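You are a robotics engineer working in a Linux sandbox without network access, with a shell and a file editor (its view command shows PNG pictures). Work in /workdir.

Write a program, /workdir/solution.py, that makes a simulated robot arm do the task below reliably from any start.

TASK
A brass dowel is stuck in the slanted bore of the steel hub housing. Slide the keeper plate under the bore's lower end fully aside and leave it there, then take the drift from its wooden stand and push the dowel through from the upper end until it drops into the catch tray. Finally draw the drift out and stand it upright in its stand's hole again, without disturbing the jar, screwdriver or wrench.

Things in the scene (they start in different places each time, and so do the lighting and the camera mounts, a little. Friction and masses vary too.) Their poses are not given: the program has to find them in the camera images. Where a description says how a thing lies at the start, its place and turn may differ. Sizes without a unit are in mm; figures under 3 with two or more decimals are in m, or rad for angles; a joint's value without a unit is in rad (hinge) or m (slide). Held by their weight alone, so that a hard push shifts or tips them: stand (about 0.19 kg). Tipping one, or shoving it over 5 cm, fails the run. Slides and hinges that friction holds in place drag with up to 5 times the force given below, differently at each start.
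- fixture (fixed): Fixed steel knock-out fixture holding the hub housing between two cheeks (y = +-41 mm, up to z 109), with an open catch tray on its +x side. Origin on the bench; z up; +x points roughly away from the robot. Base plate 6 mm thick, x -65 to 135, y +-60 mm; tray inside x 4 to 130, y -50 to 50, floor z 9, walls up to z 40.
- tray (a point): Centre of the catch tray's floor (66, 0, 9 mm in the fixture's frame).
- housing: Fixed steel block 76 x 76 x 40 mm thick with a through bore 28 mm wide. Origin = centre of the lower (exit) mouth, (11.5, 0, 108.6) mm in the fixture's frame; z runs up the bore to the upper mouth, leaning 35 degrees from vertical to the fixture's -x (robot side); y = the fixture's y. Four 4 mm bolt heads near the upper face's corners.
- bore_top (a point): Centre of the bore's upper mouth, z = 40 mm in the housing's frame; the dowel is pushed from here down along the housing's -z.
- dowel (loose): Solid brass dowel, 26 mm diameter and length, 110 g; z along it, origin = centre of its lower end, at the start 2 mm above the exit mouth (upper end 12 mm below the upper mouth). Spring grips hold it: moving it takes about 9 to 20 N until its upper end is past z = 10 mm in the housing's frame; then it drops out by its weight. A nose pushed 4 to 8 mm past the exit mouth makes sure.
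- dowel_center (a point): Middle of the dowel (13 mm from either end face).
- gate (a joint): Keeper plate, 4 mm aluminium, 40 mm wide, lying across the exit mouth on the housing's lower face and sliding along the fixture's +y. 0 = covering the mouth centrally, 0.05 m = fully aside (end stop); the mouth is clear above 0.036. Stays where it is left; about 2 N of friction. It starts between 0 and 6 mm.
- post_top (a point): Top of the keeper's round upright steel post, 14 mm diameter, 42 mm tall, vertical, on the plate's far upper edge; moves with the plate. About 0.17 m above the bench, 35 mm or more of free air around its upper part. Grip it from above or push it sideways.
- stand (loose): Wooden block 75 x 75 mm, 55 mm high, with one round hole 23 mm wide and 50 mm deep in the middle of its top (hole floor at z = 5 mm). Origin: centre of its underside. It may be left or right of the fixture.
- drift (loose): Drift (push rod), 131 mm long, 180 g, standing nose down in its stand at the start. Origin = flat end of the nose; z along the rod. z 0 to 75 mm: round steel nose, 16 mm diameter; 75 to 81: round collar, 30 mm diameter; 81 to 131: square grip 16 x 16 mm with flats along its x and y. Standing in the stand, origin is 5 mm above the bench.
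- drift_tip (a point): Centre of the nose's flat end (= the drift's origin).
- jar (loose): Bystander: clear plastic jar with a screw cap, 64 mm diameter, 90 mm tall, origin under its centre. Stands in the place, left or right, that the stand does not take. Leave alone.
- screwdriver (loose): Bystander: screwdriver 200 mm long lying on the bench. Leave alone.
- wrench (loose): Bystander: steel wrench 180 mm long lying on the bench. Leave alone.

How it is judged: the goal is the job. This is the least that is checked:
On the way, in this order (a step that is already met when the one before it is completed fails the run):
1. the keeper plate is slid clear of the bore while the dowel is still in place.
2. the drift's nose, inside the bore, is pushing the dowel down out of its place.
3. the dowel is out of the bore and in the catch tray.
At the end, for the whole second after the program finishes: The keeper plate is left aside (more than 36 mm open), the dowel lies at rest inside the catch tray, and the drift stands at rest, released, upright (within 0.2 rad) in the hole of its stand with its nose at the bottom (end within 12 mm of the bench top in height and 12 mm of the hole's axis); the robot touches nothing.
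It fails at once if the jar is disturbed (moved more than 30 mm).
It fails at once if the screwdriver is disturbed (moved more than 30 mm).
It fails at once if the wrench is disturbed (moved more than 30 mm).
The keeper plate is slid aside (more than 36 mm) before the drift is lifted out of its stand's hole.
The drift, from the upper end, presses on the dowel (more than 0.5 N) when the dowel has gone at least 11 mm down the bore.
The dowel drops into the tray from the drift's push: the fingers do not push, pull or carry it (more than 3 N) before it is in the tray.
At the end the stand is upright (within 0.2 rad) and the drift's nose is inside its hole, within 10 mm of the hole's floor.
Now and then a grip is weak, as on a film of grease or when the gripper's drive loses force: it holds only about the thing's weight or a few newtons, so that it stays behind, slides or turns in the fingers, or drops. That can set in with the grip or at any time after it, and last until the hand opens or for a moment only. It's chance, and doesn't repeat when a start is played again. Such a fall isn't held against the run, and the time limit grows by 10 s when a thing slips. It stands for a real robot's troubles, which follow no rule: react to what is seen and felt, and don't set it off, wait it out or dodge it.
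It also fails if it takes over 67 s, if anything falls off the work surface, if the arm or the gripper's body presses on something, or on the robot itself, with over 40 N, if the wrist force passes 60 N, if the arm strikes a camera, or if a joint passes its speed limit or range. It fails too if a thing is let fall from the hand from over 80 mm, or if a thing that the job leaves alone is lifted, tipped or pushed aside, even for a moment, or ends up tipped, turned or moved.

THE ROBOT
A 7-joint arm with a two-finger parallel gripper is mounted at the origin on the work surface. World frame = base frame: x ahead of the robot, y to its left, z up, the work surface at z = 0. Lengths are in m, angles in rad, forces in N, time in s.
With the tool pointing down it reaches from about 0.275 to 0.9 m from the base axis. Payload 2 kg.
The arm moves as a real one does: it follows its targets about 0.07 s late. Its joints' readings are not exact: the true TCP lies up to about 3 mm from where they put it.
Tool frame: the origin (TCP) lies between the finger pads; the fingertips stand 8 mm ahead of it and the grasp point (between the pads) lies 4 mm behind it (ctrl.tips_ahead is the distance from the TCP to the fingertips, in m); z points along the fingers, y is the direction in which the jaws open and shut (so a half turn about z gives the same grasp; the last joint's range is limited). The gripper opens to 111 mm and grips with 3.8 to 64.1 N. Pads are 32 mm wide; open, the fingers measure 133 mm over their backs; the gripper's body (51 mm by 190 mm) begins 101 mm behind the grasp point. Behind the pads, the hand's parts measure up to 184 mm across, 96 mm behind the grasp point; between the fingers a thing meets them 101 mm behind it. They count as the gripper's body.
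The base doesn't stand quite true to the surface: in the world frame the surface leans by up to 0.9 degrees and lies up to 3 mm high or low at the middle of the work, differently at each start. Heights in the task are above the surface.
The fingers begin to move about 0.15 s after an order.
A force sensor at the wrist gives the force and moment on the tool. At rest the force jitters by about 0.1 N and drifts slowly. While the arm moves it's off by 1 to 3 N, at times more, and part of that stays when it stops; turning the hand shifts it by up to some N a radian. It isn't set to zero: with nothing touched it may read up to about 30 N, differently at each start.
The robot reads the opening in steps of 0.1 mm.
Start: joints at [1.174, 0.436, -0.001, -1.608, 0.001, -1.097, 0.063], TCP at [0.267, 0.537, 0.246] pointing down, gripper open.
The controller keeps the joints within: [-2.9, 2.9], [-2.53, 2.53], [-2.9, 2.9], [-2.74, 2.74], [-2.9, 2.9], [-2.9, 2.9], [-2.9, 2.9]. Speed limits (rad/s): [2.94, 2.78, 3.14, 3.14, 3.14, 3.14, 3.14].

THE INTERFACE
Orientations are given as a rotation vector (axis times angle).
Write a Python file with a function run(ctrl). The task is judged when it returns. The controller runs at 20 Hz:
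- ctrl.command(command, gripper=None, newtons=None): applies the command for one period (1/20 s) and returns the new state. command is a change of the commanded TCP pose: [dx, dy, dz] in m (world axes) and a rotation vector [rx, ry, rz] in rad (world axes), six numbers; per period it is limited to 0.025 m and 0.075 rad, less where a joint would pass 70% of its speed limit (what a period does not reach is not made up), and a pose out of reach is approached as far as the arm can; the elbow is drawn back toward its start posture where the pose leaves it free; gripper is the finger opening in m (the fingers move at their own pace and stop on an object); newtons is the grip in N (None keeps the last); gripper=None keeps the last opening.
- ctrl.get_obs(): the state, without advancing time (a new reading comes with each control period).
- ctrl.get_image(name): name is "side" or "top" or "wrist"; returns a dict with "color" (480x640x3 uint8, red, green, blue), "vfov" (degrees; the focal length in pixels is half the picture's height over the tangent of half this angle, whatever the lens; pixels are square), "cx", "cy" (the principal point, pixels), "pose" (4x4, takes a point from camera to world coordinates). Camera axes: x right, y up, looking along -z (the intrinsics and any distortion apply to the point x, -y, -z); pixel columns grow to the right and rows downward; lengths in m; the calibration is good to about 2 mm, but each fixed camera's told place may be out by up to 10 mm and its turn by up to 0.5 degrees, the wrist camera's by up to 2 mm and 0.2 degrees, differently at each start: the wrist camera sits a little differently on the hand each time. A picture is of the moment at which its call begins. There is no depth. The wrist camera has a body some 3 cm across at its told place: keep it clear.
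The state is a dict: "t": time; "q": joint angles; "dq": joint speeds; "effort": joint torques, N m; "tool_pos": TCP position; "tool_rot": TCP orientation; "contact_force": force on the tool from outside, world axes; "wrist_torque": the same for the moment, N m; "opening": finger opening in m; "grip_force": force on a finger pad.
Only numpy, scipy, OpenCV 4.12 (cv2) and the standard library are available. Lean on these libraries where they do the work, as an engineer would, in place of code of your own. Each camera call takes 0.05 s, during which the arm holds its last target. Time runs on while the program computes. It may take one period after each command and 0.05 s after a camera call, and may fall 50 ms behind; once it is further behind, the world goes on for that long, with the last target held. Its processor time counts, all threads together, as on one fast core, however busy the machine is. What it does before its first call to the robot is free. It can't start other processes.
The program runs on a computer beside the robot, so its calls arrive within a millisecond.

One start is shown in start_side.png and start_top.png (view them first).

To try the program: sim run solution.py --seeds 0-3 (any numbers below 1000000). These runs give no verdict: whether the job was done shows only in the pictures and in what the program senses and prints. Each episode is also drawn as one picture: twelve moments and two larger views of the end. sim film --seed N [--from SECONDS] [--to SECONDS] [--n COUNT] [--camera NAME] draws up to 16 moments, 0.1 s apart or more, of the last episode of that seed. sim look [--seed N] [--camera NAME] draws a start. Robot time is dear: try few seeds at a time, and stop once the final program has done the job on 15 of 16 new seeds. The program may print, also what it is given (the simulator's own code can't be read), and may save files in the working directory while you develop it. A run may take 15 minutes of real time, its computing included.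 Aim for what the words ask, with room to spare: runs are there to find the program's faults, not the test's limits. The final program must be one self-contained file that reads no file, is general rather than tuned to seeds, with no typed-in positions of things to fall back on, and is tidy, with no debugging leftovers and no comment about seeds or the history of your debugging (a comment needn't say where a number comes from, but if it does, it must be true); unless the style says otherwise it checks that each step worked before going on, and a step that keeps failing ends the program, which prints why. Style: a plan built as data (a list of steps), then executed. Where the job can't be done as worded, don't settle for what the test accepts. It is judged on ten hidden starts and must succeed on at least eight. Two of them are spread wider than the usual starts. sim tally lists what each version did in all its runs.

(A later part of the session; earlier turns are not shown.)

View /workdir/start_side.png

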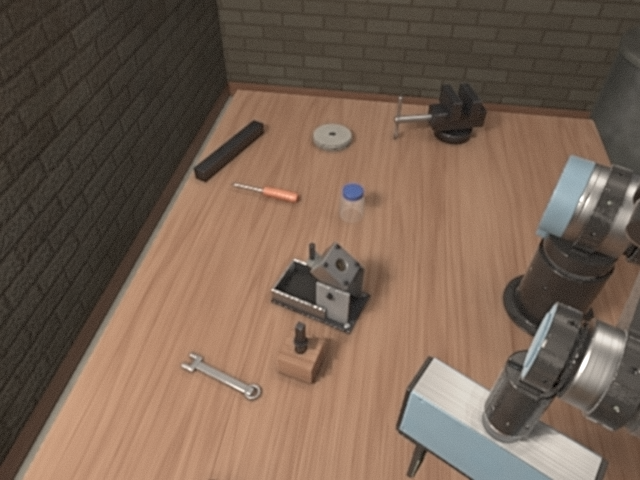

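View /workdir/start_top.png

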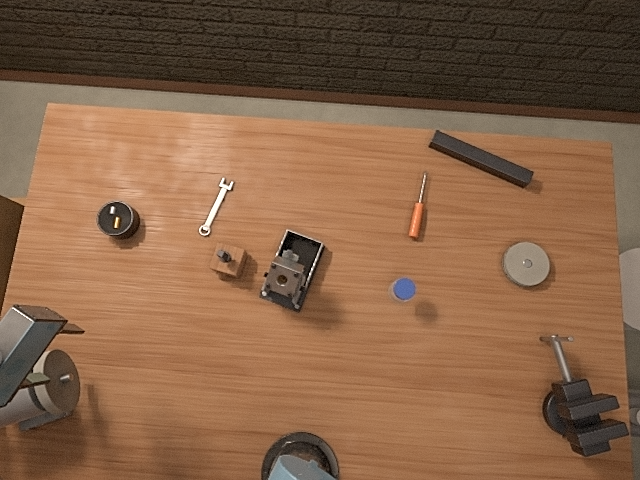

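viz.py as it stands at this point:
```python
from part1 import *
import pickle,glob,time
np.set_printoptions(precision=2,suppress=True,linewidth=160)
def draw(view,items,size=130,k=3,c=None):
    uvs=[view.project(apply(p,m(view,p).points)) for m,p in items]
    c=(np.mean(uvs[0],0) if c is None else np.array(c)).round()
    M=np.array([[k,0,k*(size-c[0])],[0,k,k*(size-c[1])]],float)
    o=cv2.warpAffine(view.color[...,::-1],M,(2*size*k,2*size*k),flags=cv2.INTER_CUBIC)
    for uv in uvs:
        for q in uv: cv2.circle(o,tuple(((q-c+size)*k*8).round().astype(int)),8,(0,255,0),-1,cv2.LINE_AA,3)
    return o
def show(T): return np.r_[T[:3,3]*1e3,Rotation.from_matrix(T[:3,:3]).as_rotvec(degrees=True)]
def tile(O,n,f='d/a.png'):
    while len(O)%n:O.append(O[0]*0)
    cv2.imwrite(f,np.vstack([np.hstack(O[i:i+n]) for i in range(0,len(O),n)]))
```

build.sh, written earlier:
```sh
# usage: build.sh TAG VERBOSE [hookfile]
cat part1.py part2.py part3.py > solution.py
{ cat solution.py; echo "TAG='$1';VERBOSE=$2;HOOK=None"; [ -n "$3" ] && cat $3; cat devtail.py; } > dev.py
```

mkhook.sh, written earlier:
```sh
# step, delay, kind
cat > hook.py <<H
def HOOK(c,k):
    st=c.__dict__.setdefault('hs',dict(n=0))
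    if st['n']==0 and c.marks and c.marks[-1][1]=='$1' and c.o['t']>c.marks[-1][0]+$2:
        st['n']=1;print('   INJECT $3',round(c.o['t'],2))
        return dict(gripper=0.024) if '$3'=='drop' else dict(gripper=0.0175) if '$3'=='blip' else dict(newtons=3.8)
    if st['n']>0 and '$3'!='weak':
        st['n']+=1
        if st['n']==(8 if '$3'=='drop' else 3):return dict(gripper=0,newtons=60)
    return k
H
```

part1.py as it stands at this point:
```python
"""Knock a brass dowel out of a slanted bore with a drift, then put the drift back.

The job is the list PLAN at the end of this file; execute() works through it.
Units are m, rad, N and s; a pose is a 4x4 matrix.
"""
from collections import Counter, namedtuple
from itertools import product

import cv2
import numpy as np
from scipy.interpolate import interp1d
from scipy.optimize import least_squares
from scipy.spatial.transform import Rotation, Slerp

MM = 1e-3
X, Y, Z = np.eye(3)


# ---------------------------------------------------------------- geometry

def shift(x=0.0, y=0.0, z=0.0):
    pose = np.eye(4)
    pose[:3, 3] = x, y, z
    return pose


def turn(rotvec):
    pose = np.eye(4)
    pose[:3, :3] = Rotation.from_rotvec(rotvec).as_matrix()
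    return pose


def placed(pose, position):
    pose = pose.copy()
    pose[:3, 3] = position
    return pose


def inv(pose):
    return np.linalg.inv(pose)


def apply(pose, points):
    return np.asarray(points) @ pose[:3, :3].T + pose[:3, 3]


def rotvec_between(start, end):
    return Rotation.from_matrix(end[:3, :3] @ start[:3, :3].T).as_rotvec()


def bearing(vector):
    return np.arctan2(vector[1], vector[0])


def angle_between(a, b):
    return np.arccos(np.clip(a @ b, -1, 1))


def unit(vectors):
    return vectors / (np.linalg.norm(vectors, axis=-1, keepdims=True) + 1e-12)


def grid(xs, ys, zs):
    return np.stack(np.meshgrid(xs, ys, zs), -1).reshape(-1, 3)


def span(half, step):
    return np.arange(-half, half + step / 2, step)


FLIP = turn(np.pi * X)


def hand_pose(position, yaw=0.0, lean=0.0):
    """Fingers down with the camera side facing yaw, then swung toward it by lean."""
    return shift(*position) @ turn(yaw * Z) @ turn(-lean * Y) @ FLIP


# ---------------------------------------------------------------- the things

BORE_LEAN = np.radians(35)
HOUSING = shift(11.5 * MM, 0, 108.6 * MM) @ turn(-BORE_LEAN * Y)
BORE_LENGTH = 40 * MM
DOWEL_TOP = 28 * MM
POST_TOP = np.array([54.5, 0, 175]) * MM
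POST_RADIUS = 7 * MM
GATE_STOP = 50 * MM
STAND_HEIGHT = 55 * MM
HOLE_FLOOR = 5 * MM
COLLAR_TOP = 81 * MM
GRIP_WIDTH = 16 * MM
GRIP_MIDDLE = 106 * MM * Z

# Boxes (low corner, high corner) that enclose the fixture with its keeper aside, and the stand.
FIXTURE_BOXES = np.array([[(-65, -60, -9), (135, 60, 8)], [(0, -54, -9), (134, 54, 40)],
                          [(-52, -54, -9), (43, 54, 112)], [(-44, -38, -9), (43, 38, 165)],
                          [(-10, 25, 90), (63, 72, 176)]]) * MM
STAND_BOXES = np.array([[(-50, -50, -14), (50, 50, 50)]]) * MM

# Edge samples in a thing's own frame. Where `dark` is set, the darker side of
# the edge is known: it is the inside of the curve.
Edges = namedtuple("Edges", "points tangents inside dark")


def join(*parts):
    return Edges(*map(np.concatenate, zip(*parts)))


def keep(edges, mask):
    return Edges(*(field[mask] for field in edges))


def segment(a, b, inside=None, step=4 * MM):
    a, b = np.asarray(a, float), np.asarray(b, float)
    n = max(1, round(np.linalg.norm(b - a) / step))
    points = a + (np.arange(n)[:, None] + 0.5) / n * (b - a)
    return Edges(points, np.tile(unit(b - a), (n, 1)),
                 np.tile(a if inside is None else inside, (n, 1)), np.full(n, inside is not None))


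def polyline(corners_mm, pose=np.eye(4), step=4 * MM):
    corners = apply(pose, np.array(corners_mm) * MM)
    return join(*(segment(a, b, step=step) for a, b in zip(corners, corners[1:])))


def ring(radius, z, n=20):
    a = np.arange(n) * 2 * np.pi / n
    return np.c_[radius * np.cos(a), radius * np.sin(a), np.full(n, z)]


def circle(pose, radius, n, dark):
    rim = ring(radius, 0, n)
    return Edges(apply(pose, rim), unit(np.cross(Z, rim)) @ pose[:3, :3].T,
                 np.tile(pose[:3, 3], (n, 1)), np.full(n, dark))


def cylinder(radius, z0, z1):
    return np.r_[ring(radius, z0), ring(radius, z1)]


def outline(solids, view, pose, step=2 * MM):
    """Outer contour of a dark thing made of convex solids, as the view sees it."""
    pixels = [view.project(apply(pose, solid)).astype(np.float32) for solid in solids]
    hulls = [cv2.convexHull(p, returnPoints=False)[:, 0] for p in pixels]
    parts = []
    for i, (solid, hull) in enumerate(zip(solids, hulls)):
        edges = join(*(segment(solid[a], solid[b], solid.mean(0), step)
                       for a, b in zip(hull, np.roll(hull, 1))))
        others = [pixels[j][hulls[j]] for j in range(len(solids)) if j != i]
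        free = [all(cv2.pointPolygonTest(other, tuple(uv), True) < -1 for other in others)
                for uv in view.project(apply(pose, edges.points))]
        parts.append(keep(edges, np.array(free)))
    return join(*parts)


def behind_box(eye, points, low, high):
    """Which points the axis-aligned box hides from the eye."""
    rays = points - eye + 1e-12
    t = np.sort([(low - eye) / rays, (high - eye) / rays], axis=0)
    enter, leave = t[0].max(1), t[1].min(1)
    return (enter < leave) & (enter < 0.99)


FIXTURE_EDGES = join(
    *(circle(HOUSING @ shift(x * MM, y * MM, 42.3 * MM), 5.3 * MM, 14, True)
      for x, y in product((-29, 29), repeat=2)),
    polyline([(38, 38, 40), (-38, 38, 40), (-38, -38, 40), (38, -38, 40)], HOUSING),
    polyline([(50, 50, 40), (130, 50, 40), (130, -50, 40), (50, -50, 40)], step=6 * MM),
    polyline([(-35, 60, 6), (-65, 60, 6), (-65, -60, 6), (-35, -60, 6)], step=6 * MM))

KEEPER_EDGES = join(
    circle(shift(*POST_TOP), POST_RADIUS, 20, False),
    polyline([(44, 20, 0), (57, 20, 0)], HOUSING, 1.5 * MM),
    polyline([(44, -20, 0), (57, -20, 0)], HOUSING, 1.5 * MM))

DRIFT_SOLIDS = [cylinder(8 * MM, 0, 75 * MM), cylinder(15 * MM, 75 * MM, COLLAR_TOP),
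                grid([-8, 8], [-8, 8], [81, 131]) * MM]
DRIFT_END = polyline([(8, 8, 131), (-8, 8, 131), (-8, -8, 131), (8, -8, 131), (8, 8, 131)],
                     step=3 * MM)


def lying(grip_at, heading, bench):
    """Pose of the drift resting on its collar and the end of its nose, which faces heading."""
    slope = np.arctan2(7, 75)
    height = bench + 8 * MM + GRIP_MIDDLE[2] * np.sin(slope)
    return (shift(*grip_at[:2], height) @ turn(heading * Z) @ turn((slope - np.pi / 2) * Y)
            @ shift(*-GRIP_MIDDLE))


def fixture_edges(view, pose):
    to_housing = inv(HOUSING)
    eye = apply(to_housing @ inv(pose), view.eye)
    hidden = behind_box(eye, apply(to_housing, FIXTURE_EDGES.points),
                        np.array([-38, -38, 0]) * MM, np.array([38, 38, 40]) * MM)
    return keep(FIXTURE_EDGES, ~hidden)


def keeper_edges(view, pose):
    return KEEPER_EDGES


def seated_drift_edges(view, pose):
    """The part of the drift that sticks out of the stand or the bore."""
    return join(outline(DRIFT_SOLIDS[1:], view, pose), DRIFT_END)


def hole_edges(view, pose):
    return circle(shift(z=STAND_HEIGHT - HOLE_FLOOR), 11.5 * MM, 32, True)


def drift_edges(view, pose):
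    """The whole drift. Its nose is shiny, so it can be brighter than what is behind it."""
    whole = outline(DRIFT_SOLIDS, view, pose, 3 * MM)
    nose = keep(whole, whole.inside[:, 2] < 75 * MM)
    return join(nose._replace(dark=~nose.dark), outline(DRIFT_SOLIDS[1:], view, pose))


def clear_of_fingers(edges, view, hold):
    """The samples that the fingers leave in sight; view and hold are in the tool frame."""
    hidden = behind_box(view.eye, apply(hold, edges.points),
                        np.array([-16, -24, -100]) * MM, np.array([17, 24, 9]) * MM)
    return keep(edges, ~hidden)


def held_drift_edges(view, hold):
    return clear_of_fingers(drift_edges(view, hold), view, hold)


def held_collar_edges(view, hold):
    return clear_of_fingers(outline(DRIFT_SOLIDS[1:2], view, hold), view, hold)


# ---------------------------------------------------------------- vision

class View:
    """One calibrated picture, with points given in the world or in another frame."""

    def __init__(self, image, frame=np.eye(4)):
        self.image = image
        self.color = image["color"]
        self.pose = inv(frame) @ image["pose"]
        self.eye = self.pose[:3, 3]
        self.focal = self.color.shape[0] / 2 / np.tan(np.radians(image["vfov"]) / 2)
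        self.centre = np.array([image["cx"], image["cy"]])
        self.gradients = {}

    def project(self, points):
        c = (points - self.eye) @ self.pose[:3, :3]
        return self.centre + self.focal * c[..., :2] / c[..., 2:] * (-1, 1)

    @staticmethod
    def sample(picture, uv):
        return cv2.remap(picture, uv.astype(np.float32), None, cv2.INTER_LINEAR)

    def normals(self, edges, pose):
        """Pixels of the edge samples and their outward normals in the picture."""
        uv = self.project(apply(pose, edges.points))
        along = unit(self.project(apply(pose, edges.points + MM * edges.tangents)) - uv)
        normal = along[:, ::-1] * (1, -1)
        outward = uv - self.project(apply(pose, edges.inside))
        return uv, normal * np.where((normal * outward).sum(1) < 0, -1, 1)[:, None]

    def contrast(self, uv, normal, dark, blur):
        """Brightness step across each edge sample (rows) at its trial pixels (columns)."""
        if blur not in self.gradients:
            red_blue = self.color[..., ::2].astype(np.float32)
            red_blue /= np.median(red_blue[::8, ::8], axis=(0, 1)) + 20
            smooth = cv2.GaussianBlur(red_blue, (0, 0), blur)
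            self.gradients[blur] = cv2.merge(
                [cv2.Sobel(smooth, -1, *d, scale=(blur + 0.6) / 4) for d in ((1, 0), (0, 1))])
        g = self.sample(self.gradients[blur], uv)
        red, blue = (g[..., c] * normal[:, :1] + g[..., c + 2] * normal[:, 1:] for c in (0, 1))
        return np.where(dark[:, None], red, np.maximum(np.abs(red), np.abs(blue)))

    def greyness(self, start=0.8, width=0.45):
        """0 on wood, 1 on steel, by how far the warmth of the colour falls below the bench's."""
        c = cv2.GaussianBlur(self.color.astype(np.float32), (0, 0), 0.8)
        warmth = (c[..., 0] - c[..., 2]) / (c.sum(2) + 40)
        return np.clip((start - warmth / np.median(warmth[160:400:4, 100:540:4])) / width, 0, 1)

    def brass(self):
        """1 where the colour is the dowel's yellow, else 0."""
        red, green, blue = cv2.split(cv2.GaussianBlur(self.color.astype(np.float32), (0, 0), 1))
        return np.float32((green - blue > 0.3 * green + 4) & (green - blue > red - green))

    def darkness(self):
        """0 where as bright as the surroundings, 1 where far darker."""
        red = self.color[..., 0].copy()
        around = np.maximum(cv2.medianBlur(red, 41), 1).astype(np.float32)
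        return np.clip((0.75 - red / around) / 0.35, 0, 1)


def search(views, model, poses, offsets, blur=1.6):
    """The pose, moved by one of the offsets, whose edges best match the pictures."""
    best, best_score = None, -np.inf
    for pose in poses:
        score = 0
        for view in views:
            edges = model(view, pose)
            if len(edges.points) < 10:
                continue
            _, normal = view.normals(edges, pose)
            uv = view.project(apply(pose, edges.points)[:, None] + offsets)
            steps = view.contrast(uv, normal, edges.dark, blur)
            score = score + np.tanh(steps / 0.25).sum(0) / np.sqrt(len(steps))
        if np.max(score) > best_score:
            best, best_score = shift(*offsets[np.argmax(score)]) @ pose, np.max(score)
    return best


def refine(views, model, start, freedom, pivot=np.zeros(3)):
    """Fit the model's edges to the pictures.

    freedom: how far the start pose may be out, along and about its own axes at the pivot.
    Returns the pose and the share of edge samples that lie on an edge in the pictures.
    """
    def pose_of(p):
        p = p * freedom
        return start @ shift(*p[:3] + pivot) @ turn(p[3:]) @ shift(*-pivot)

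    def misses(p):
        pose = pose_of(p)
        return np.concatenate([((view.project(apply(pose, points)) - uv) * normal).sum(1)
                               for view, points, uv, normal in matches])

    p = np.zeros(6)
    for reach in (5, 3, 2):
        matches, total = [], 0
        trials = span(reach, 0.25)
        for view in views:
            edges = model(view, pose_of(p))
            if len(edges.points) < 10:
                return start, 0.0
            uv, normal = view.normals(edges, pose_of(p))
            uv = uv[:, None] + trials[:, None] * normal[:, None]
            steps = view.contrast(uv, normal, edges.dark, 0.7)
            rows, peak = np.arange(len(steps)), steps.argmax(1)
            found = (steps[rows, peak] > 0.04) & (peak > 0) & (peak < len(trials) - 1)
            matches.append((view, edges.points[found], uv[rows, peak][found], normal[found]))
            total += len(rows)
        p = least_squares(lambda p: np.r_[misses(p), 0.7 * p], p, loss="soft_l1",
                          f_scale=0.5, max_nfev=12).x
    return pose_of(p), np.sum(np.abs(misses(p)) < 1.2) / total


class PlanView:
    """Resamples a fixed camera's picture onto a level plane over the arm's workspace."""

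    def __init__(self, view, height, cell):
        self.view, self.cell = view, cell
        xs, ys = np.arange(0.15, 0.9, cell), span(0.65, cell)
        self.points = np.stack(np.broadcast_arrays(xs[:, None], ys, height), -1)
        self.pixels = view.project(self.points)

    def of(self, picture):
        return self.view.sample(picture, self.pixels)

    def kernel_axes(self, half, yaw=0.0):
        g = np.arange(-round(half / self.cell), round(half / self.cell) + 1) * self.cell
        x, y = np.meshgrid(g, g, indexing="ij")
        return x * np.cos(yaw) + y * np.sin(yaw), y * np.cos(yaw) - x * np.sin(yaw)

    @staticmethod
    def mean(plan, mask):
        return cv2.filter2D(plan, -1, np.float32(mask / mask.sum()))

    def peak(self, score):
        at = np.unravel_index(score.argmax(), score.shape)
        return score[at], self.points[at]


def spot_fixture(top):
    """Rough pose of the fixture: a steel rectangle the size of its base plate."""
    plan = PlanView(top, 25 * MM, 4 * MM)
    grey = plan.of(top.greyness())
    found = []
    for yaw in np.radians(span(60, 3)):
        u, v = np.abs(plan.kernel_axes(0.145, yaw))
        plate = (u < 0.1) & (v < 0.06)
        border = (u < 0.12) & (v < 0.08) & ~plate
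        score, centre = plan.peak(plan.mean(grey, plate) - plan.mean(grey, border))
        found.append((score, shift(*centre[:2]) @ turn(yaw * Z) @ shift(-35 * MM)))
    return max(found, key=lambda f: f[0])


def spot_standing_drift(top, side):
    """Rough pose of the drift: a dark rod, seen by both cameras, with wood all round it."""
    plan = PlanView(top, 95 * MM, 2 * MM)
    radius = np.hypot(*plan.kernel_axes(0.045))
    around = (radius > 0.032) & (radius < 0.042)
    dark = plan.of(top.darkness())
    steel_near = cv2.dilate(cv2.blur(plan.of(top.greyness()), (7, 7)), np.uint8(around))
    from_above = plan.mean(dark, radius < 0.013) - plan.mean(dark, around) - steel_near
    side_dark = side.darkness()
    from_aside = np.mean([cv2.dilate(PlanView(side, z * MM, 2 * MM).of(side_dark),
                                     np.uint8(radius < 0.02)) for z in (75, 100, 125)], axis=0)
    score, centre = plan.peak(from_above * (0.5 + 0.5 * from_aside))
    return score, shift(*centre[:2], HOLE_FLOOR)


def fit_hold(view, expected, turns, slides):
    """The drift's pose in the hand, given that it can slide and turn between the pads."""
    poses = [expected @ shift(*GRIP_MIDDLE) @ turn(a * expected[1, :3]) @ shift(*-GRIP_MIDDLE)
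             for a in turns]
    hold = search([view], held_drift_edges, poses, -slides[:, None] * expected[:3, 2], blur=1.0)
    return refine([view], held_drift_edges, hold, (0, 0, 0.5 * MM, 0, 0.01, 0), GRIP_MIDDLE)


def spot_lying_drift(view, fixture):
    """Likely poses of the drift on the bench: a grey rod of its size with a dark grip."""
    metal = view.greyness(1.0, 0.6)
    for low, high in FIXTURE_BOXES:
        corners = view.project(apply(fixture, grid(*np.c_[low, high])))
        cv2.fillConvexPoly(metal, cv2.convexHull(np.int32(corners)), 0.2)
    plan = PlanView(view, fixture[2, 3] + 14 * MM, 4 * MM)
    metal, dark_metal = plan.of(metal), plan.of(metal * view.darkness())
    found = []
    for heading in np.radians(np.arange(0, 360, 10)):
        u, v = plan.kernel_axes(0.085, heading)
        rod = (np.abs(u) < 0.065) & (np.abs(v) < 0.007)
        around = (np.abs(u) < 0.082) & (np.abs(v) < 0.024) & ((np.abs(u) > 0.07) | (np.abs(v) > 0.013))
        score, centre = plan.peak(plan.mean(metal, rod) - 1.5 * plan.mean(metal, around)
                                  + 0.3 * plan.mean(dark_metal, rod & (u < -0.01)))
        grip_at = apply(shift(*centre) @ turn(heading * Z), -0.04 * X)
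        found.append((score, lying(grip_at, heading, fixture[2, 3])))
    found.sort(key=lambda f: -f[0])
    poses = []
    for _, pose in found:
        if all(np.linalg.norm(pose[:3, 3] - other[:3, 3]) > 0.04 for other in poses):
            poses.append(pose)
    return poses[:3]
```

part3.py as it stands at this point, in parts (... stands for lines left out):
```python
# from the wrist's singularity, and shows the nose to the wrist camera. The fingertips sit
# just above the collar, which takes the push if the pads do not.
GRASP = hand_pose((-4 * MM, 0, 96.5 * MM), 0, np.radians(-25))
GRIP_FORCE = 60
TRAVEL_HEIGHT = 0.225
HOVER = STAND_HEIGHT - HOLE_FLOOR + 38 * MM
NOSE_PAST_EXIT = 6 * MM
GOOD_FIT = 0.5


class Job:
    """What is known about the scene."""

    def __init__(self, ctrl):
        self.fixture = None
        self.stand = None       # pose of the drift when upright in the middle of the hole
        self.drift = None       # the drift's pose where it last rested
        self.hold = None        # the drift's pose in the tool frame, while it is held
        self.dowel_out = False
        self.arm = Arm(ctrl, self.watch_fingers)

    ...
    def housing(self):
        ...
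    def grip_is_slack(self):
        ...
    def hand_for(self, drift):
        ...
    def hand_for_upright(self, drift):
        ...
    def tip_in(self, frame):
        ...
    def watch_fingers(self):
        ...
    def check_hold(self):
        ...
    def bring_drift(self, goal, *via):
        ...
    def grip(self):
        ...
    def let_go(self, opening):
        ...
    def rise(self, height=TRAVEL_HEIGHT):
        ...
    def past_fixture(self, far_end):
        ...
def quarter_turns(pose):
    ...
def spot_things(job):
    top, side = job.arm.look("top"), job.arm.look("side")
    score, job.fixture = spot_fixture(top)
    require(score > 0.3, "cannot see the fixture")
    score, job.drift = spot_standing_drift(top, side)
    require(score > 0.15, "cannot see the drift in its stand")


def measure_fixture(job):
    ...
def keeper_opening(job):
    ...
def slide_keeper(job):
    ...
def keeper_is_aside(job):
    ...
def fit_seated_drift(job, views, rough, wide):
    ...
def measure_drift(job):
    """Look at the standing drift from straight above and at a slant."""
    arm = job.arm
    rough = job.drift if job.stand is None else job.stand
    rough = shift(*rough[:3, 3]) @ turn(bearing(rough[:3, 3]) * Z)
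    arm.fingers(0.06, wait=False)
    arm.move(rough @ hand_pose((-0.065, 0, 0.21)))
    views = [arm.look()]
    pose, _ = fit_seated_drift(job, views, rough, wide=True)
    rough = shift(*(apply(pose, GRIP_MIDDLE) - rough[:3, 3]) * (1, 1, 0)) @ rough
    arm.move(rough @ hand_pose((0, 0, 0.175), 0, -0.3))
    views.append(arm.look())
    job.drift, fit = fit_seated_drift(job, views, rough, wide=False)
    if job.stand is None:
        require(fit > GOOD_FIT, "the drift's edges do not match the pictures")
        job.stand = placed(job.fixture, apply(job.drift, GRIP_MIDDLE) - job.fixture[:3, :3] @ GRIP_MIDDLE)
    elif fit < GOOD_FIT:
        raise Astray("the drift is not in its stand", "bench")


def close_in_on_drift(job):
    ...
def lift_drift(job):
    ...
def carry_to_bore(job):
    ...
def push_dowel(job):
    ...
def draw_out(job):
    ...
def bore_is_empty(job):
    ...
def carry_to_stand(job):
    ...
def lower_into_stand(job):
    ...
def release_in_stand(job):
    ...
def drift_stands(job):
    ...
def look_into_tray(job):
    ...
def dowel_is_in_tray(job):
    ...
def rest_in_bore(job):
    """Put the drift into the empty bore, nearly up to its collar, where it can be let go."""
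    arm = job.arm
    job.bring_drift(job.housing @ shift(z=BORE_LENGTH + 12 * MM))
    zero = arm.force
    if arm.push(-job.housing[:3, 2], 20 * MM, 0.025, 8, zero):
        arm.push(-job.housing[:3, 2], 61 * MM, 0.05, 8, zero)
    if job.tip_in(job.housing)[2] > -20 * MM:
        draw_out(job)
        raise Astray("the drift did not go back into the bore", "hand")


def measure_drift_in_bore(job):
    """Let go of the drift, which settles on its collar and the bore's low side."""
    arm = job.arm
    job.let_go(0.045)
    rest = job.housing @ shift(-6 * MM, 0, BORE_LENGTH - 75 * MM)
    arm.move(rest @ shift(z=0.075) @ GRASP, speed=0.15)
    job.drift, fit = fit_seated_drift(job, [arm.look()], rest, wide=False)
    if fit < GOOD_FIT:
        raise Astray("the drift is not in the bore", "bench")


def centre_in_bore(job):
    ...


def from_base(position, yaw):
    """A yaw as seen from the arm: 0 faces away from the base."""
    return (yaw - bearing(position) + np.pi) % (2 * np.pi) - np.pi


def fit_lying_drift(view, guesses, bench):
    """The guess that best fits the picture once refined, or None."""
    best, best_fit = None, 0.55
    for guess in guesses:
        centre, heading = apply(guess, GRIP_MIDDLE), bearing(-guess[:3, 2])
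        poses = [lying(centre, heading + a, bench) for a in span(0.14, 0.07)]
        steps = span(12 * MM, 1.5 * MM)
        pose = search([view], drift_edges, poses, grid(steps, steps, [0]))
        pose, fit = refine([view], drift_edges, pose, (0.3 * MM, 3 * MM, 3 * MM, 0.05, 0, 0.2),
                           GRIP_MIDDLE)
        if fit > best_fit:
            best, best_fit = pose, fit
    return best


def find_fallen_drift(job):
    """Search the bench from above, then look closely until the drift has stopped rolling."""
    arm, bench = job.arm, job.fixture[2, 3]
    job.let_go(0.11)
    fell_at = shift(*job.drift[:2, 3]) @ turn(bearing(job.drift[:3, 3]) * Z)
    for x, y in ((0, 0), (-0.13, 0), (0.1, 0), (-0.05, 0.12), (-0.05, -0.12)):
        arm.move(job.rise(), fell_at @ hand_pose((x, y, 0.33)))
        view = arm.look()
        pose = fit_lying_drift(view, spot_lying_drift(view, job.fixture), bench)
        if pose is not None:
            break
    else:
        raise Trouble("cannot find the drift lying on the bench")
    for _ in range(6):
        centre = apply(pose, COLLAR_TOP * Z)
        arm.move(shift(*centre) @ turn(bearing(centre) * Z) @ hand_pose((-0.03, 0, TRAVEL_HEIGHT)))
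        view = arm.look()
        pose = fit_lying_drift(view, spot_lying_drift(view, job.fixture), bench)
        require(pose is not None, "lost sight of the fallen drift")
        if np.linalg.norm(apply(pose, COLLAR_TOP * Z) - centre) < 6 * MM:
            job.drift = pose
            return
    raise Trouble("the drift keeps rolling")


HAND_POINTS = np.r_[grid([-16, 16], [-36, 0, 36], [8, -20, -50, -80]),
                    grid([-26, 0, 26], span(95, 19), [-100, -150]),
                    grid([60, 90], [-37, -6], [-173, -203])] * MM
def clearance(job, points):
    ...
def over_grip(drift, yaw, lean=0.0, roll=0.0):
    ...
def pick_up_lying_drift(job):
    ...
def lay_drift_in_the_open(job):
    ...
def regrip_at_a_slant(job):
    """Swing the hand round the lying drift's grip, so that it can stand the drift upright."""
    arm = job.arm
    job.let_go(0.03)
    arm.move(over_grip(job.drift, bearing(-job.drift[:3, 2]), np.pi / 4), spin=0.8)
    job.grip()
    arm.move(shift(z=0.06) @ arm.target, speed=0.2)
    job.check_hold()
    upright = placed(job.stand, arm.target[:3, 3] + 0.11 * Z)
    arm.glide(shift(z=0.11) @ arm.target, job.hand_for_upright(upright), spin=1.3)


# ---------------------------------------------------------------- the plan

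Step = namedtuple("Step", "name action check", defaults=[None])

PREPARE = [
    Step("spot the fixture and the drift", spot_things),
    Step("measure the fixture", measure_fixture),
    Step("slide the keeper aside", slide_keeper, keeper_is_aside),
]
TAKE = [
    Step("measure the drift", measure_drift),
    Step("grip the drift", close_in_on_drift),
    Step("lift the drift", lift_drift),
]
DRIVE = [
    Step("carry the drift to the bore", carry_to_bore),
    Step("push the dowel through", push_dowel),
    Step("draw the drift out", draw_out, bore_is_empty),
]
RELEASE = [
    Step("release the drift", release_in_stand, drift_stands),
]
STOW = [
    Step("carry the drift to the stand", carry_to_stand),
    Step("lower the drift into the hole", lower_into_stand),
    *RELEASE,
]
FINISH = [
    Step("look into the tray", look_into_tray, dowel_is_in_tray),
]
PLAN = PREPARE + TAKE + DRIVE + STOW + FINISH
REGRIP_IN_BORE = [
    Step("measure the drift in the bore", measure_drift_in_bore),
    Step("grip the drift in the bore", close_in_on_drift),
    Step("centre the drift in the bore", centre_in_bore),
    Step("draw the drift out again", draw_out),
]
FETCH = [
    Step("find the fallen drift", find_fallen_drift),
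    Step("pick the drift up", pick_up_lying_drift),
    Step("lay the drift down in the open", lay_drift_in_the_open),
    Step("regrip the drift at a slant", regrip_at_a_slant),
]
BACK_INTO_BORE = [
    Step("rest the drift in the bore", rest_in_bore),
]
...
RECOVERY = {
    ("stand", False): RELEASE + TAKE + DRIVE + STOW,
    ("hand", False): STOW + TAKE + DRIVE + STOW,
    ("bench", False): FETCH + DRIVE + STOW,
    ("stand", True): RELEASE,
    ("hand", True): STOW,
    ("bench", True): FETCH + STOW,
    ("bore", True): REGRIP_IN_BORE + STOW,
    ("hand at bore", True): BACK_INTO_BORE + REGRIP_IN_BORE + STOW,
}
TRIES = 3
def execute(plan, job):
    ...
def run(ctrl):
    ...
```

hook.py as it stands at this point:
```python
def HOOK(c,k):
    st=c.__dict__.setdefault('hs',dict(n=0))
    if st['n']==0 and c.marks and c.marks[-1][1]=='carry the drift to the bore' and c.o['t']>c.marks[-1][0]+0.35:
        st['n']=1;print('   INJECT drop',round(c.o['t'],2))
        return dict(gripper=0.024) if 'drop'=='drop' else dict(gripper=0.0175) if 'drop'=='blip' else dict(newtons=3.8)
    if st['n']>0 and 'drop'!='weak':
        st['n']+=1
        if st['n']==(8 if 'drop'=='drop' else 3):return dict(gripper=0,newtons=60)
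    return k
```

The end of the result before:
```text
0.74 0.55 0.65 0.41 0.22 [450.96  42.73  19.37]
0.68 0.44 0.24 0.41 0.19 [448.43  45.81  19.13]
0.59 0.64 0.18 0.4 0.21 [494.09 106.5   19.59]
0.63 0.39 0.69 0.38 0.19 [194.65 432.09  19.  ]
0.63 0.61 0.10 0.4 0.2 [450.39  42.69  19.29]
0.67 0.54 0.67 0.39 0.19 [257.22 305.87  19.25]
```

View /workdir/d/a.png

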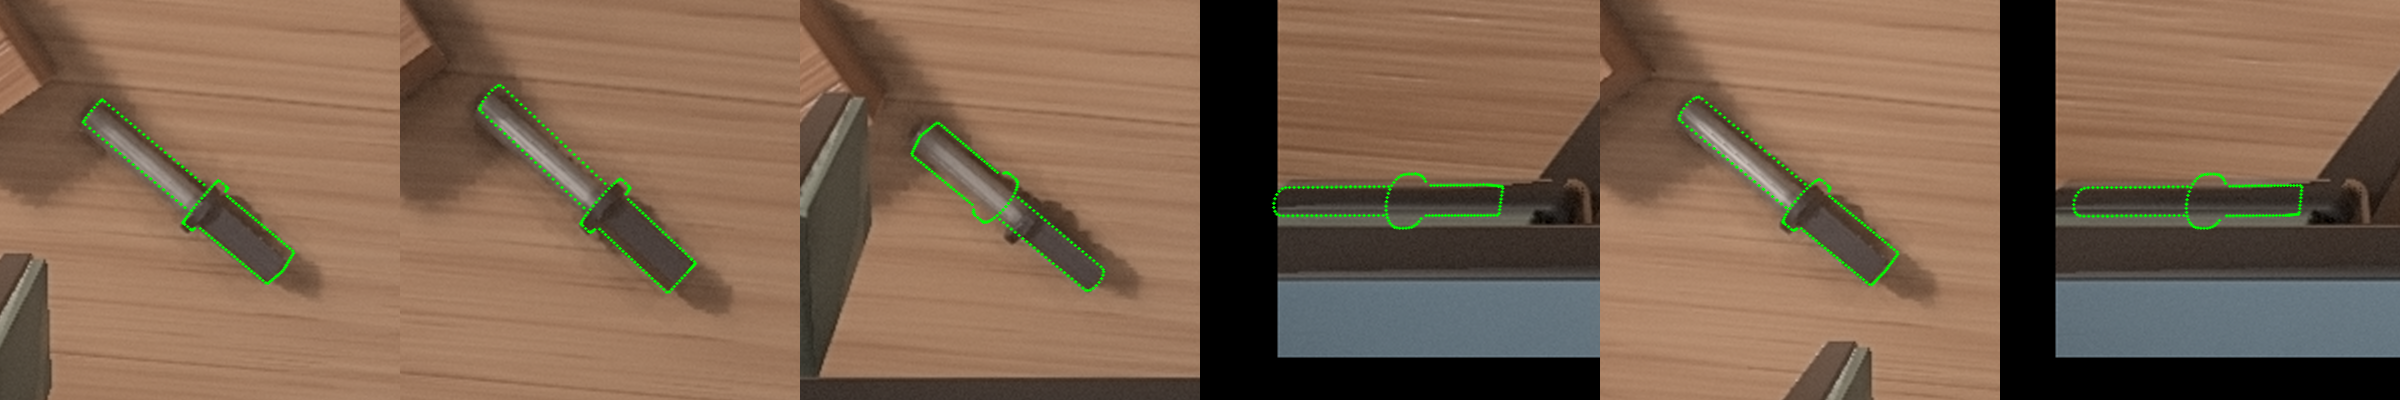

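```bash
cd /workdir; python3 - <<'E'
s=open('part1.py').read()
a=s.index("def spot_lying_drift")
s=s[:a]+'''def find_lying_drift(view, hand, fixture):
    """Pose of the drift on the bench, or None. Goes by colour, which shadows do not change."""
    bench, metal = fixture[2, 3], view.greyness(1.0, 0.6)
    for frame, boxes in ((fixture, FIXTURE_BOXES), (hand, OPEN_HAND_BOXES)):
        for box in boxes:
            corners = view.project(apply(frame, grid(*box.T)))
            cv2.fillConvexPoly(metal, cv2.convexHull(np.int32(corners)), 0.2)
    plan = PlanView(view, bench + 14 * MM, 4 * MM)
    from_above, found = plan.of(metal), []
    for heading in np.radians(np.arange(0, 180, 7.5)):
        u, v = np.abs(plan.kernel_axes(0.085, heading))
        rod = (u < 0.065) & (v < 0.007)
        around = (u < 0.082) & (v < 0.024) & ((u > 0.07) | (v > 0.013))
        found.append((*plan.peak(plan.mean(from_above, rod) - 1.5 * plan.mean(from_above, around)),
                      heading))
    score, centre, heading = max(found, key=lambda f: f[0])
    if score < 0.3:
        return None
    silhouette = View(dict(view.image, color=cv2.merge([np.uint8(200 - 150 * metal)] * 3)))
    poses = [lying(apply(shift(*centre) @ turn(a * Z), -0.04 * X), a, bench)
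             for a in heading + np.r_[span(0.08, 0.04), np.pi + span(0.08, 0.04)]]
    steps = span(9 * MM, 1.5 * MM)
    pose = search([silhouette], drift_outline, poses, grid(steps, steps, [0]))
    pose, fit = refine([silhouette], drift_outline, pose,
                       (0.3 * MM, 3 * MM, 3 * MM, 0.05, 0, 0.2), GRIP_MIDDLE)
    return pose if fit > GOOD_FIT else None
'''
a=s.index("def drift_edges");b=s.index("def clear_of_fingers")
s=s[:a]+'''def drift_outline(view, pose):
    return outline(DRIFT_SOLIDS, view, pose)


'''+s[b:]
s=s.replace('''    return clear_of_fingers(drift_edges(view, hold), view, hold)''','''    """The nose is shiny, so it can be brighter or darker than what is behind it."""
    whole = outline(DRIFT_SOLIDS, view, hold, 3 * MM)
    nose = keep(whole, whole.inside[:, 2] < COLLAR_BOTTOM)
    edges = join(nose._replace(dark=~nose.dark), outline(DRIFT_SOLIDS[1:], view, hold))
    return clear_of_fingers(edges, view, hold)''')
s=s.replace("COLLAR_TOP = 81","COLLAR_BOTTOM = 75 * MM\nCOLLAR_TOP = 81").replace("cylinder(8 * MM, 0, 75 * MM), cylinder(15 * MM, 75 * MM, COLLAR_TOP)","cylinder(8 * MM, 0, COLLAR_BOTTOM), cylinder(15 * MM, COLLAR_BOTTOM, COLLAR_TOP)")
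s=s.replace("with its keeper aside, and the stand.","with its keeper aside, the stand,\n# and the fully open hand.").replace("(50, 50, 50)]]) * MM\n","""(50, 50, 50)]]) * MM
OPEN_HAND_BOXES = np.array([[(-18, 53, -100), (18, 80, 10)], [(-18, -80, -100), (18, -53, 10)],
                            [(-28, -95, -150), (28, 95, -88)]]) * MM
""")
s=s.replace("class View:","GOOD_FIT = 0.5      # share of a model's edge samples that must be found in the picture\n\n\nclass View:")
open('part1.py','w').write(s)
t=open('part3.py').read()
t=t.replace("GOOD_FIT = 0.5\n","").replace("BORE_LENGTH - 75 * MM","BORE_LENGTH - COLLAR_BOTTOM")
a=t.index("def fit_lying_drift");b=t.index("def find_fallen");t=t[:a]+t[b:]
t=t.replace('''        view = arm.look()
        pose = fit_lying_drift(view, spot_lying_drift(view, job.fixture), bench)''','''        pose = find_lying_drift(arm.look(), arm.pose, job.fixture)''').replace('''    arm, bench = job.arm, job.fixture[2, 3]
    job.let_go(0.11)''','''    arm = job.arm
    job.let_go(0.11)''')
open('part3.py','w').write(t)
E
sh build.sh b 1 hook.py
cat > t5.py <<'E'
from viz import *
import sys,solution as S
O=[]
_r=S.refine
def r(*a,**k):p,q=_r(*a,**k);print('%.2f'%q,end=' ');return p,q
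S.refine=r
for f in sys.argv[1:]:
  D=pickle.load(open(f,'rb'));F=D['marks'][-1][1];n=0
  for k,im in enumerate(D['ims']):
    if im['mark'].startswith('find') and n<6:
        n+=1;v=S.View(im);t=time.time();p=S.find_lying_drift(v,shift(*im['obs']['tool_pos'])@turn(im['obs']['tool_rot']),F);print(round(time.time()-t,2),None if p is None else apply(p,GRIP_MIDDLE)*1e3)
        O.append(draw(v,[(drift_outline,p)],100,2) if p is not None else cv2.resize(v.color[...,::-1],(400,400)))
tile(O,min(5,len(O)))
E
python3 t5.py d/b_*
```

View /workdir/d/a.png

```text
0.61 0.34 [449.98  44.76  18.67]
0.62 0.42 [447.37  48.64  19.07]
0.49 0.38 None
0.53 0.39 [451.28  44.8   18.96]
0.65 0.39 [450.18  46.76  19.06]
0.66 0.36 [450.31  45.16  18.9 ]
```

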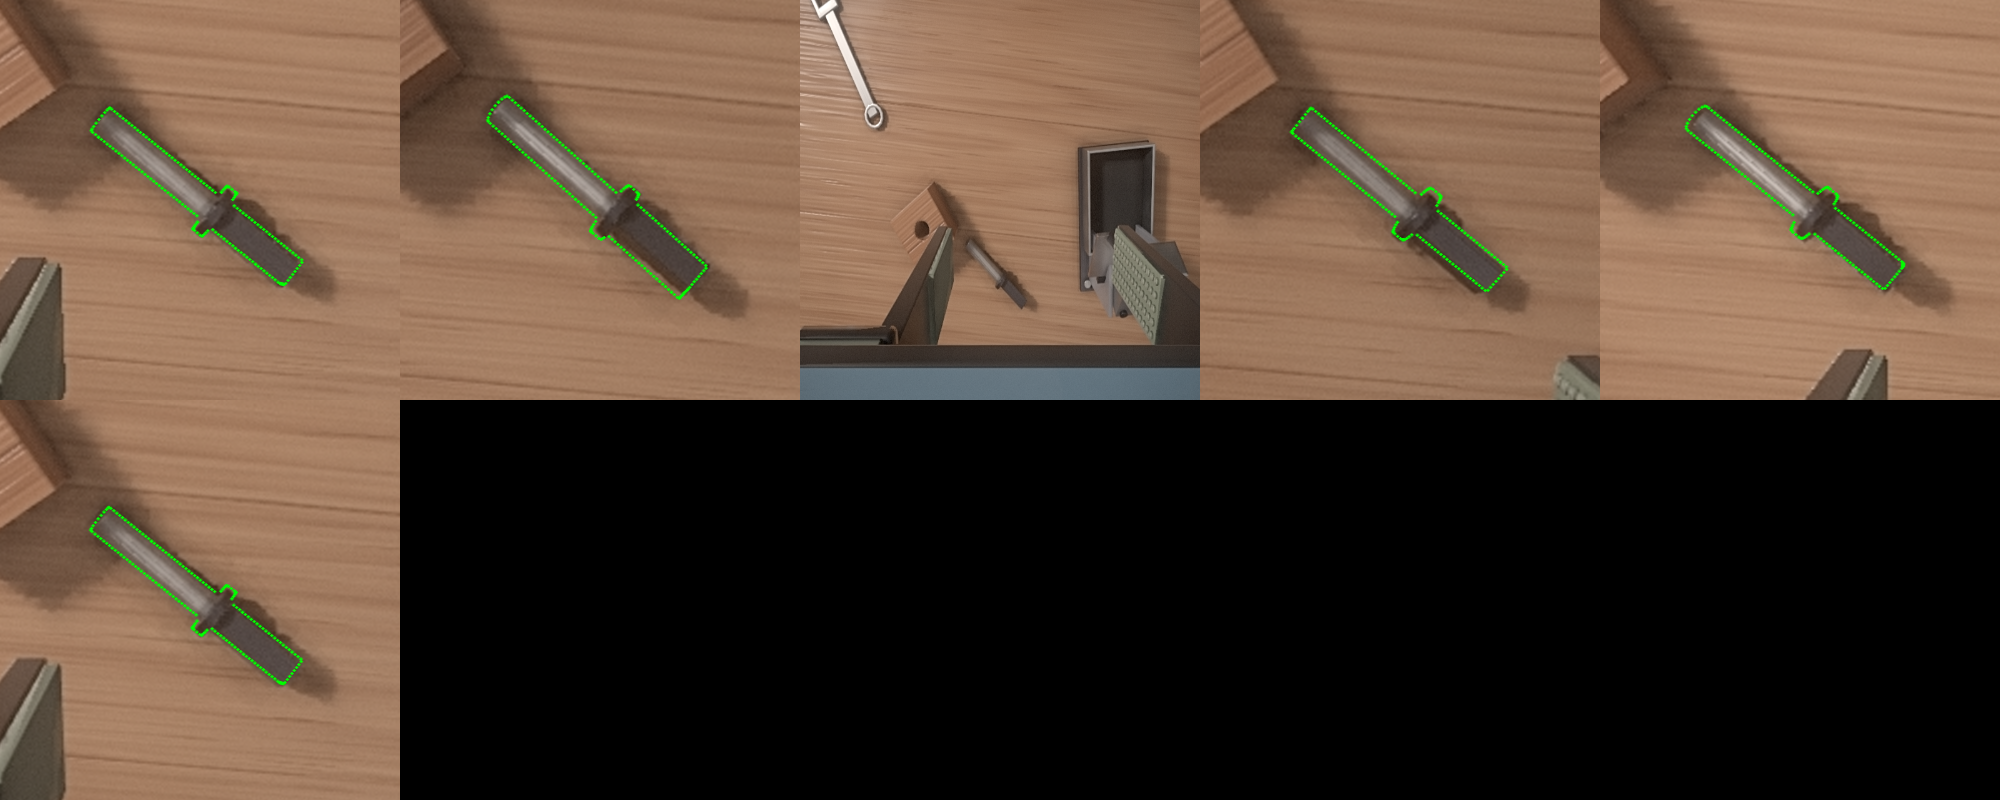

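```bash
cd /workdir; python3 - <<'E'
s=open('part1.py').read()
s=s.replace('''def find_lying_drift(view, hand, fixture):
    """Pose of the drift on the bench, or None. Goes by colour, which shadows do not change."""''','''def find_lying_drift(view, hand, fixture, first_top):
    """Pose of the drift on the bench, or None.

    Goes by colour, which shadows do not change, and ignores steel that lay there at the start.
    """''')
s=s.replace('''    from_above, found = plan.of(metal), []
''','''    before = PlanView(first_top, bench, plan.cell).of(first_top.greyness())
    from_above, found = plan.of(metal), []
    from_above[cv2.dilate(before, np.ones((7, 7))) > 0.8] = 0.2
''').replace("return pose if fit > GOOD_FIT else None","return pose if fit > 0.35 else None")
open('part1.py','w').write(s)
t=open('part3.py').read()
t=t.replace("arm.pose, job.fixture)","arm.pose, job.fixture, job.first_top)").replace("        self.fixture = None\n","        self.first_top = None   # the top camera's picture of the undisturbed bench\n        self.fixture = None\n")
t=t.replace('''    score, job.fixture = spot_fixture(top)''','''    job.first_top = top
    score, job.fixture = spot_fixture(top)''')
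open('part3.py','w').write(t)
E
sed -i "s/\['tool_rot'\]),F)/['tool_rot']),F,S.View(D['ims'][0]))/" t5.py
sh mkhook.sh 'carry the drift to the bore' 0.45 drop; sh build.sh c 1 hook.py; sim run dev.py --seeds 9,13 | grep -v -E 'spot the|the fixture F|keeper aside F'
sh mkhook.sh 'carry the drift to the stand' 0.9 drop; sh build.sh c 1 hook.py; sim run dev.py --seeds 12,14 | grep -v -E 'spot the|the fixture F|keeper aside F'
```

```text
seed 9: ran (61.82 s, 2.62 s of it while the program computed)
  peaks (forces smoothed over 0.04 s; joint_speed as a share of its limit): {'wrist_N': 11.88, 'joint_speed': 0.53}
  printed:
      11.3 measure the drift F4 seated_drift=0.86 seated_drift=0.82 [ 0.38  0.62  0.07 -1.5  -0.02 -1.32  0.09]
      13.5 grip the drift F2 held_collar=0.72 hold [-0.33 -0.95 -0.55] 0.0 g60 [ 0.39  0.8   0.09 -1.43 -0.07 -1.37  0.02]
      14.2 lift the drift F1  [ 0.39  0.74  0.09 -1.4  -0.06 -1.46  0.02]
    14.2 s, lift the drift: the drift slid out of the fingers over the stand
      15.8 release the drift F3 seated_drift=0.82 [ 0.39  0.71  0.08 -1.37 -0.06 -1.52  0.01]
      17.9 measure the drift F4 seated_drift=0.89 seated_drift=0.84 [ 0.4   0.63  0.04 -1.49 -0.   -1.32  0.07]
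      20.1 grip the drift F2 held_collar=0.89 hold [ 0.27 -0.96  0.57] -0.1 g60 [ 0.4   0.8   0.08 -1.43 -0.07 -1.37 -0.  ]
      21.4 lift the drift F3 held_drift=0.91 hold [ 0.27 -0.96  0.57] -0.1 g60 [ 0.4   0.71  0.08 -1.37 -0.06 -1.52 -0.01]
       INJECT drop 21.86
      22.5 carry the drift to the bore F3  [ 0.25  0.42 -0.07 -1.66 -0.01 -1.3  -0.11]
    22.5 s, carry the drift to the bore: the drift fell out of the fingers
      26.3 find the fallen drift F4 drift_o=0.31 drift_o=0.58 drift_o=0.46 [ 0.37  0.14 -0.09 -2.04  0.01 -0.96  0.08]
      30.1 pick the drift up F3 held_collar=0.35 hold [90.24 -0.   41.95] -59.5 g60 [ 0.29  0.56 -0.06 -2.21  0.08 -0.38 -0.83]
      34.3 lay the drift down in the open F13  hold [90.24 -0.   41.95] -59.5 g60 [ 0.67  0.61 -0.16 -2.12  0.22 -0.43  1.45]
      40.4 regrip the drift at a slant F16 held_collar=0.85 held_drift=0.57 hold [26.94 -1.79 -5.33] -20.1 g60 [ 0.46  0.63  0.09 -1.39  0.02 -1.9   0.11]
      42.8 carry the drift to the bore F4 held_drift=0.56 held_drift=0.63 fixture=0.54 hold [24.62 -1.79 -6.49] -18.7 g60 [-0.07  0.34 -0.15 -1.79 -0.01 -1.15 -0.39]
      44.8 push the dowel through F9 held_drift=0.61 hold [22.15 -1.79 -7.33] -17.3 g60 [-0.09  0.33 -0.11 -1.8  -0.02 -1.15 -0.37]
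    44.8 s, push the dowel through: the nose hit the housing's face
      48.9 push the dowel through F7  hold [22.15 -1.79 -7.33] -17.3 g60 [-0.11  0.43 -0.07 -1.8  -0.02 -1.03 -0.34]
      50.4 draw the drift out F2 held_drift=0.58 hold [27.33 -1.79 -5.34] -20.3 g60 [-0.12  0.28 -0.09 -1.82 -0.03 -1.16 -0.38]
      52.3 carry the drift to the stand F4 held_drift=0.66 hole=0.69 hold [27.33 -1.79 -5.34] -20.3 g60 [ 0.34  0.92  0.21 -1.06 -0.11 -1.96  0.1 ]
      54.8 lower the drift into the hole F11  hold [27.33 -1.79 -5.34] -20.3 g60 tip [ 0.55 -0.42 88.83] [ 0.36  0.93  0.18 -1.05 -0.09 -1.95  0.08]
    54.8 s, lower the drift into the hole: the nose did not go into the hole
      55.2 carry the drift to the stand F0 held_drift=0.64 hole=0.53 hold [27.33 -1.79 -5.34] -20.3 g60 [ 0.36  0.93  0.17 -1.05 -0.09 -1.95  0.08]
      57.7 lower the drift into the hole F11  hold [27.33 -1.79 -5.34] -20.3 g60 tip [ 0.72 -0.4  88.87] [ 0.37  0.93  0.16 -1.05 -0.09 -1.95  0.08]
    57.7 s, lower the drift into the hole: the nose did not go into the hole
      58.1 carry the drift to the stand F1 held_drift=0.67 hole=0.66 hold [27.33 -1.79 -5.34] -20.3 g60 [ 0.37  0.93  0.16 -1.05 -0.09 -1.95  0.08]
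      60.5 lower the drift into the hole F11  hold [27.33 -1.79 -5.34] -20.3 g60 tip [ 0.76 -0.58 88.89] [ 0.37  0.93  0.16 -1.05 -0.08 -1.95  0.07]
    60.5 s, lower the drift into the hole: the nose did not go into the hole
    Giving up: 'lower the drift into the hole' failed 3 times.
    d/c_371964.pkl
seed 13: ran (52.9 s, 1.85 s of it while the program computed)
  peaks (forces smoothed over 0.04 s; joint_speed as a share of its limit): {'wrist_N': 14.59, 'joint_speed': 0.56}
  printed:
      11.8 measure the drift F4 seated_drift=0.90 seated_drift=0.80 [-0.56  0.64 -0.02 -1.46  0.02 -1.33  0.02]
      14.9 grip the drift F5 held_collar=0.94 hold [-1.36 -1.39 -0.35] 0.1 g60 [-0.77  0.75  0.07 -1.49  0.23 -1.26  0.58]
      16.2 lift the drift F1 held_drift=0.99 hold [-1.36 -1.39 -0.35] 0.1 g60 [-0.8   0.65  0.11 -1.44  0.21 -1.41  0.64]
       INJECT drop 16.65
      17.2 carry the drift to the bore F4  [-0.65  0.5   0.21 -1.56  0.06 -1.36  0.35]
    17.2 s, carry the drift to the bore: the drift fell out of the fingers
      20.3 find the fallen drift F4 drift_o=0.77 drift_o=0.61 [-0.4   0.15  0.04 -2.03 -0.01 -0.96  0.1 ]
      24.1 pick the drift up F3 held_collar=0.39 hold [88.1  -0.   40.08] -58.6 g60 [-0.27  0.57 -0.07 -2.18  0.09 -0.4   0.8 ]
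      28.3 lay the drift down in the open F20  hold [88.1  -0.   40.08] -58.6 g60 [-0.64  0.57 -0.   -2.17  0.05 -0.41 -1.56]
      34.2 regrip the drift at a slant F23 held_collar=0.89 held_drift=0.94 hold [20.23 -1.64 -9.16] -14.7 g60 [-0.66  0.57  0.05 -1.44  0.   -1.82  0.04]
      36.4 carry the drift to the bore F5 held_drift=0.94 held_drift=0.95 fixture=0.62 hold [20.23 -1.64 -9.16] -14.7 g60 [-0.13  0.36  0.12 -1.73 -0.03 -1.13  0.13]
      40.2 push the dowel through F6  hold [20.23 -1.64 -9.16] -14.7 g60 [-0.06  0.49  0.03 -1.67 -0.   -1.05  0.1 ]
      41.7 draw the drift out F1 held_drift=0.94 hold [20.23 -1.64 -9.16] -14.7 g60 [-0.03  0.34 -0.   -1.71  0.01 -1.16  0.09]
      44.0 carry the drift to the stand F4 held_drift=0.72 hole=0.62 hold [20.23 -1.64 -9.16] -14.7 g60 [-0.62  0.89  0.05 -1.09  0.02 -1.86  0.07]
      48.1 lower the drift into the hole F7  hold [20.23 -1.64 -9.16] -14.7 g60 tip [-0.43 -0.05 -0.96] [-0.66  0.96  0.14 -1.16 -0.04 -1.72  0.12]
      49.6 release the drift F8 seated_drift=0.98 [-0.67  0.88  0.15 -1.13 -0.04 -1.83  0.13]
      51.5 look into the tray F5  [-0.18  0.61  0.2  -1.34 -0.12 -1.2   0.16]
    Done: the keeper is aside, the dowel is in the tray and the drift is in its stand.
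    d/c_377091.pkl
seed 9 drawn, picture: /workdir/pics/film_19_9.png
seed 13 drawn, picture: /workdir/pics/film_19_13.png
2 run
seed 12: ran (54.43 s, 1.93 s of it while the program computed)
  peaks (forces smoothed over 0.04 s; joint_speed as a share of its limit): {'wrist_N': 19.66, 'joint_speed': 0.57}
  printed:
      11.4 measure the drift F5 seated_drift=0.78 seated_drift=0.73 [-0.46  0.85  0.02 -1.06  0.   -1.53  0.05]
      14.4 grip the drift F2 held_collar=0.89 hold [-1.57 -0.14 -0.79] 0.1 g60 [-0.36  0.93  0.06 -1.16 -0.28 -1.43 -0.49]
      15.7 lift the drift F3 held_drift=0.93 hold [-1.57 -0.14 -0.79] 0.1 g60 [-0.36  0.85  0.05 -1.09 -0.26 -1.57 -0.53]
      18.9 carry the drift to the bore F3 held_drift=0.94 held_drift=0.96 fixture=0.84 hold [-1.57 -0.14 -0.79] 0.1 g60 [ 0.55  0.04 -0.01 -2.23 -0.19 -0.74  0.85]
      22.3 push the dowel through F7  hold [-1.57 -0.14 -0.79] 0.1 g60 [ 0.61  0.2  -0.15 -2.21 -0.16 -0.58  0.77]
      23.7 draw the drift out F1 held_drift=0.96 hold [-1.57 -0.14 -0.79] 0.1 g60 [ 0.73  0.02 -0.16 -2.2  -0.18 -0.79  0.87]
       INJECT drop 24.69
      25.3 carry the drift to the stand F4  [-0.18  0.64 -0.19 -1.39  0.12 -1.43 -0.04]
    25.3 s, carry the drift to the stand: the drift fell out of the fingers
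      29.3 find the fallen drift F6 drift_o=0.72 drift_o=0.52 [-0.15  0.19 -0.13 -1.99  0.03 -0.97  0.06]
      33.2 pick the drift up F4 held_collar=0.30 hold [89.89 -0.   42.38] -59.7 g60 [-0.28  0.58 -0.05 -2.15  0.07 -0.41 -1.07]
      36.3 lay the drift down in the open F24  hold [89.89 -0.   42.38] -59.7 g60 [-0.2   0.58 -0.03 -2.16  0.04 -0.4  -1.53]
      42.3 regrip the drift at a slant F28 held_collar=0.88 held_drift=0.71 hold [19.29 -1.06 -9.1 ] -16.3 g60 [-0.24  0.58  0.05 -1.43 -0.03 -1.83 -0.  ]
      43.8 carry the drift to the stand F3 held_drift=0.95 hole=0.81 hold [19.29 -1.06 -9.1 ] -16.3 g60 [-0.31  1.01  0.14 -0.88 -0.49 -1.87 -0.54]
      46.5 lower the drift into the hole F13  hold [19.29 -1.06 -9.1 ] -16.3 g60 tip [ 0.07 -0.04 88.76] [-0.26  1.02  0.03 -0.86 -0.42 -1.85 -0.57]
    46.5 s, lower the drift into the hole: the nose did not go into the hole
      46.9 carry the drift to the stand F0 held_drift=0.95 hole=0.72 hold [19.29 -1.06 -9.1 ] -16.3 g60 [-0.26  1.02  0.02 -0.86 -0.41 -1.85 -0.58]
      50.0 lower the drift into the hole F11  hold [19.29 -1.06 -9.1 ] -16.3 g60 tip [ 0.52 -0.47 89.21] [-0.25  1.03 -0.01 -0.85 -0.39 -1.85 -0.59]
    50.0 s, lower the drift into the hole: the nose did not go into the hole
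      50.4 carry the drift to the stand F0 held_drift=0.96 hole=0.81 hold [19.29 -1.06 -9.1 ] -16.3 g60 [-0.25  1.03 -0.01 -0.84 -0.39 -1.85 -0.59]
      53.1 lower the drift into the hole F12  hold [19.29 -1.06 -9.1 ] -16.3 g60 tip [ 0.6  -0.38 89.11] [-0.25  1.03 -0.02 -0.84 -0.38 -1.85 -0.6 ]
    53.1 s, lower the drift into the hole: the nose did not go into the hole
    Giving up: 'lower the drift into the hole' failed 3 times.
    d/c_335539.pkl
seed 14: ran (29.43 s, 1.38 s of it while the program computed)
  peaks (forces smoothed over 0.04 s; joint_speed as a share of its limit): {'wrist_N': 16.61, 'joint_speed': 0.43}
  printed:
      11.5 measure the drift F5 seated_drift=0.88 seated_drift=0.80 [-0.57  0.57 -0.13 -1.61  0.08 -1.25 -0.02]
      13.8 grip the drift F2 held_collar=1.00 hold [-1.7  -0.7  -0.27] 0.1 g60 [-0.69  0.71 -0.01 -1.6   0.09 -1.24  0.14]
      15.0 lift the drift F2 held_drift=0.96 hold [-1.7  -0.7  -0.27] 0.1 g60 [-0.71  0.6   0.02 -1.55  0.08 -1.4   0.17]
      18.6 carry the drift to the bore F3 held_drift=0.88 held_drift=0.66 held_drift=0.73 fixture=0.80 hold [-2.85 -0.7  -0.22] 0.7 g60 [ 0.1   0.06  0.09 -2.19  0.   -0.69 -0.05]
      22.1 push the dowel through F7  hold [-2.85 -0.7  -0.22] 0.7 g60 [ 0.25  0.23 -0.07 -2.15  0.05 -0.56 -0.08]
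      23.5 draw the drift out F2 held_drift=0.83 hold [-2.85 -0.7  -0.22] 0.7 g60 [ 0.31  0.05 -0.12 -2.15  0.02 -0.73 -0.06]
       INJECT drop 24.42
      25.0 carry the drift to the stand F4  [-0.33  0.53 -0.28 -1.64  0.16 -1.32 -0.15]
    25.0 s, carry the drift to the stand: the drift fell out of the fingers
      27.9 find the fallen drift F6 drift_o=0.60 drift_o=0.52 [-0.32  0.13 -0.23 -2.06  0.04 -0.95  0.06]
      27.9 pick the drift up F0  [-0.32  0.13 -0.23 -2.06  0.04 -0.95  0.06]
    27.9 s, pick the drift up: the drift lies too close to the fixture or the stand for the hand
      27.9 pick the drift up F0  [-0.32  0.13 -0.23 -2.06  0.04 -0.95  0.06]
    27.9 s, pick the drift up: the drift lies too close to the fixture or the stand for the hand
      27.9 pick the drift up F0  [-0.32  0.13 -0.23 -2.06  0.04 -0.95  0.06]
    27.9 s, pick the drift up: the drift lies too close to the fixture or the stand for the hand
    Giving up: 'pick the drift up' failed 3 times.
    d/c_361643.pkl
seed 12 drawn, picture: /workdir/pics/film_21_12.png
seed 14 drawn, picture: /workdir/pics/film_21_14.png
2 run
```

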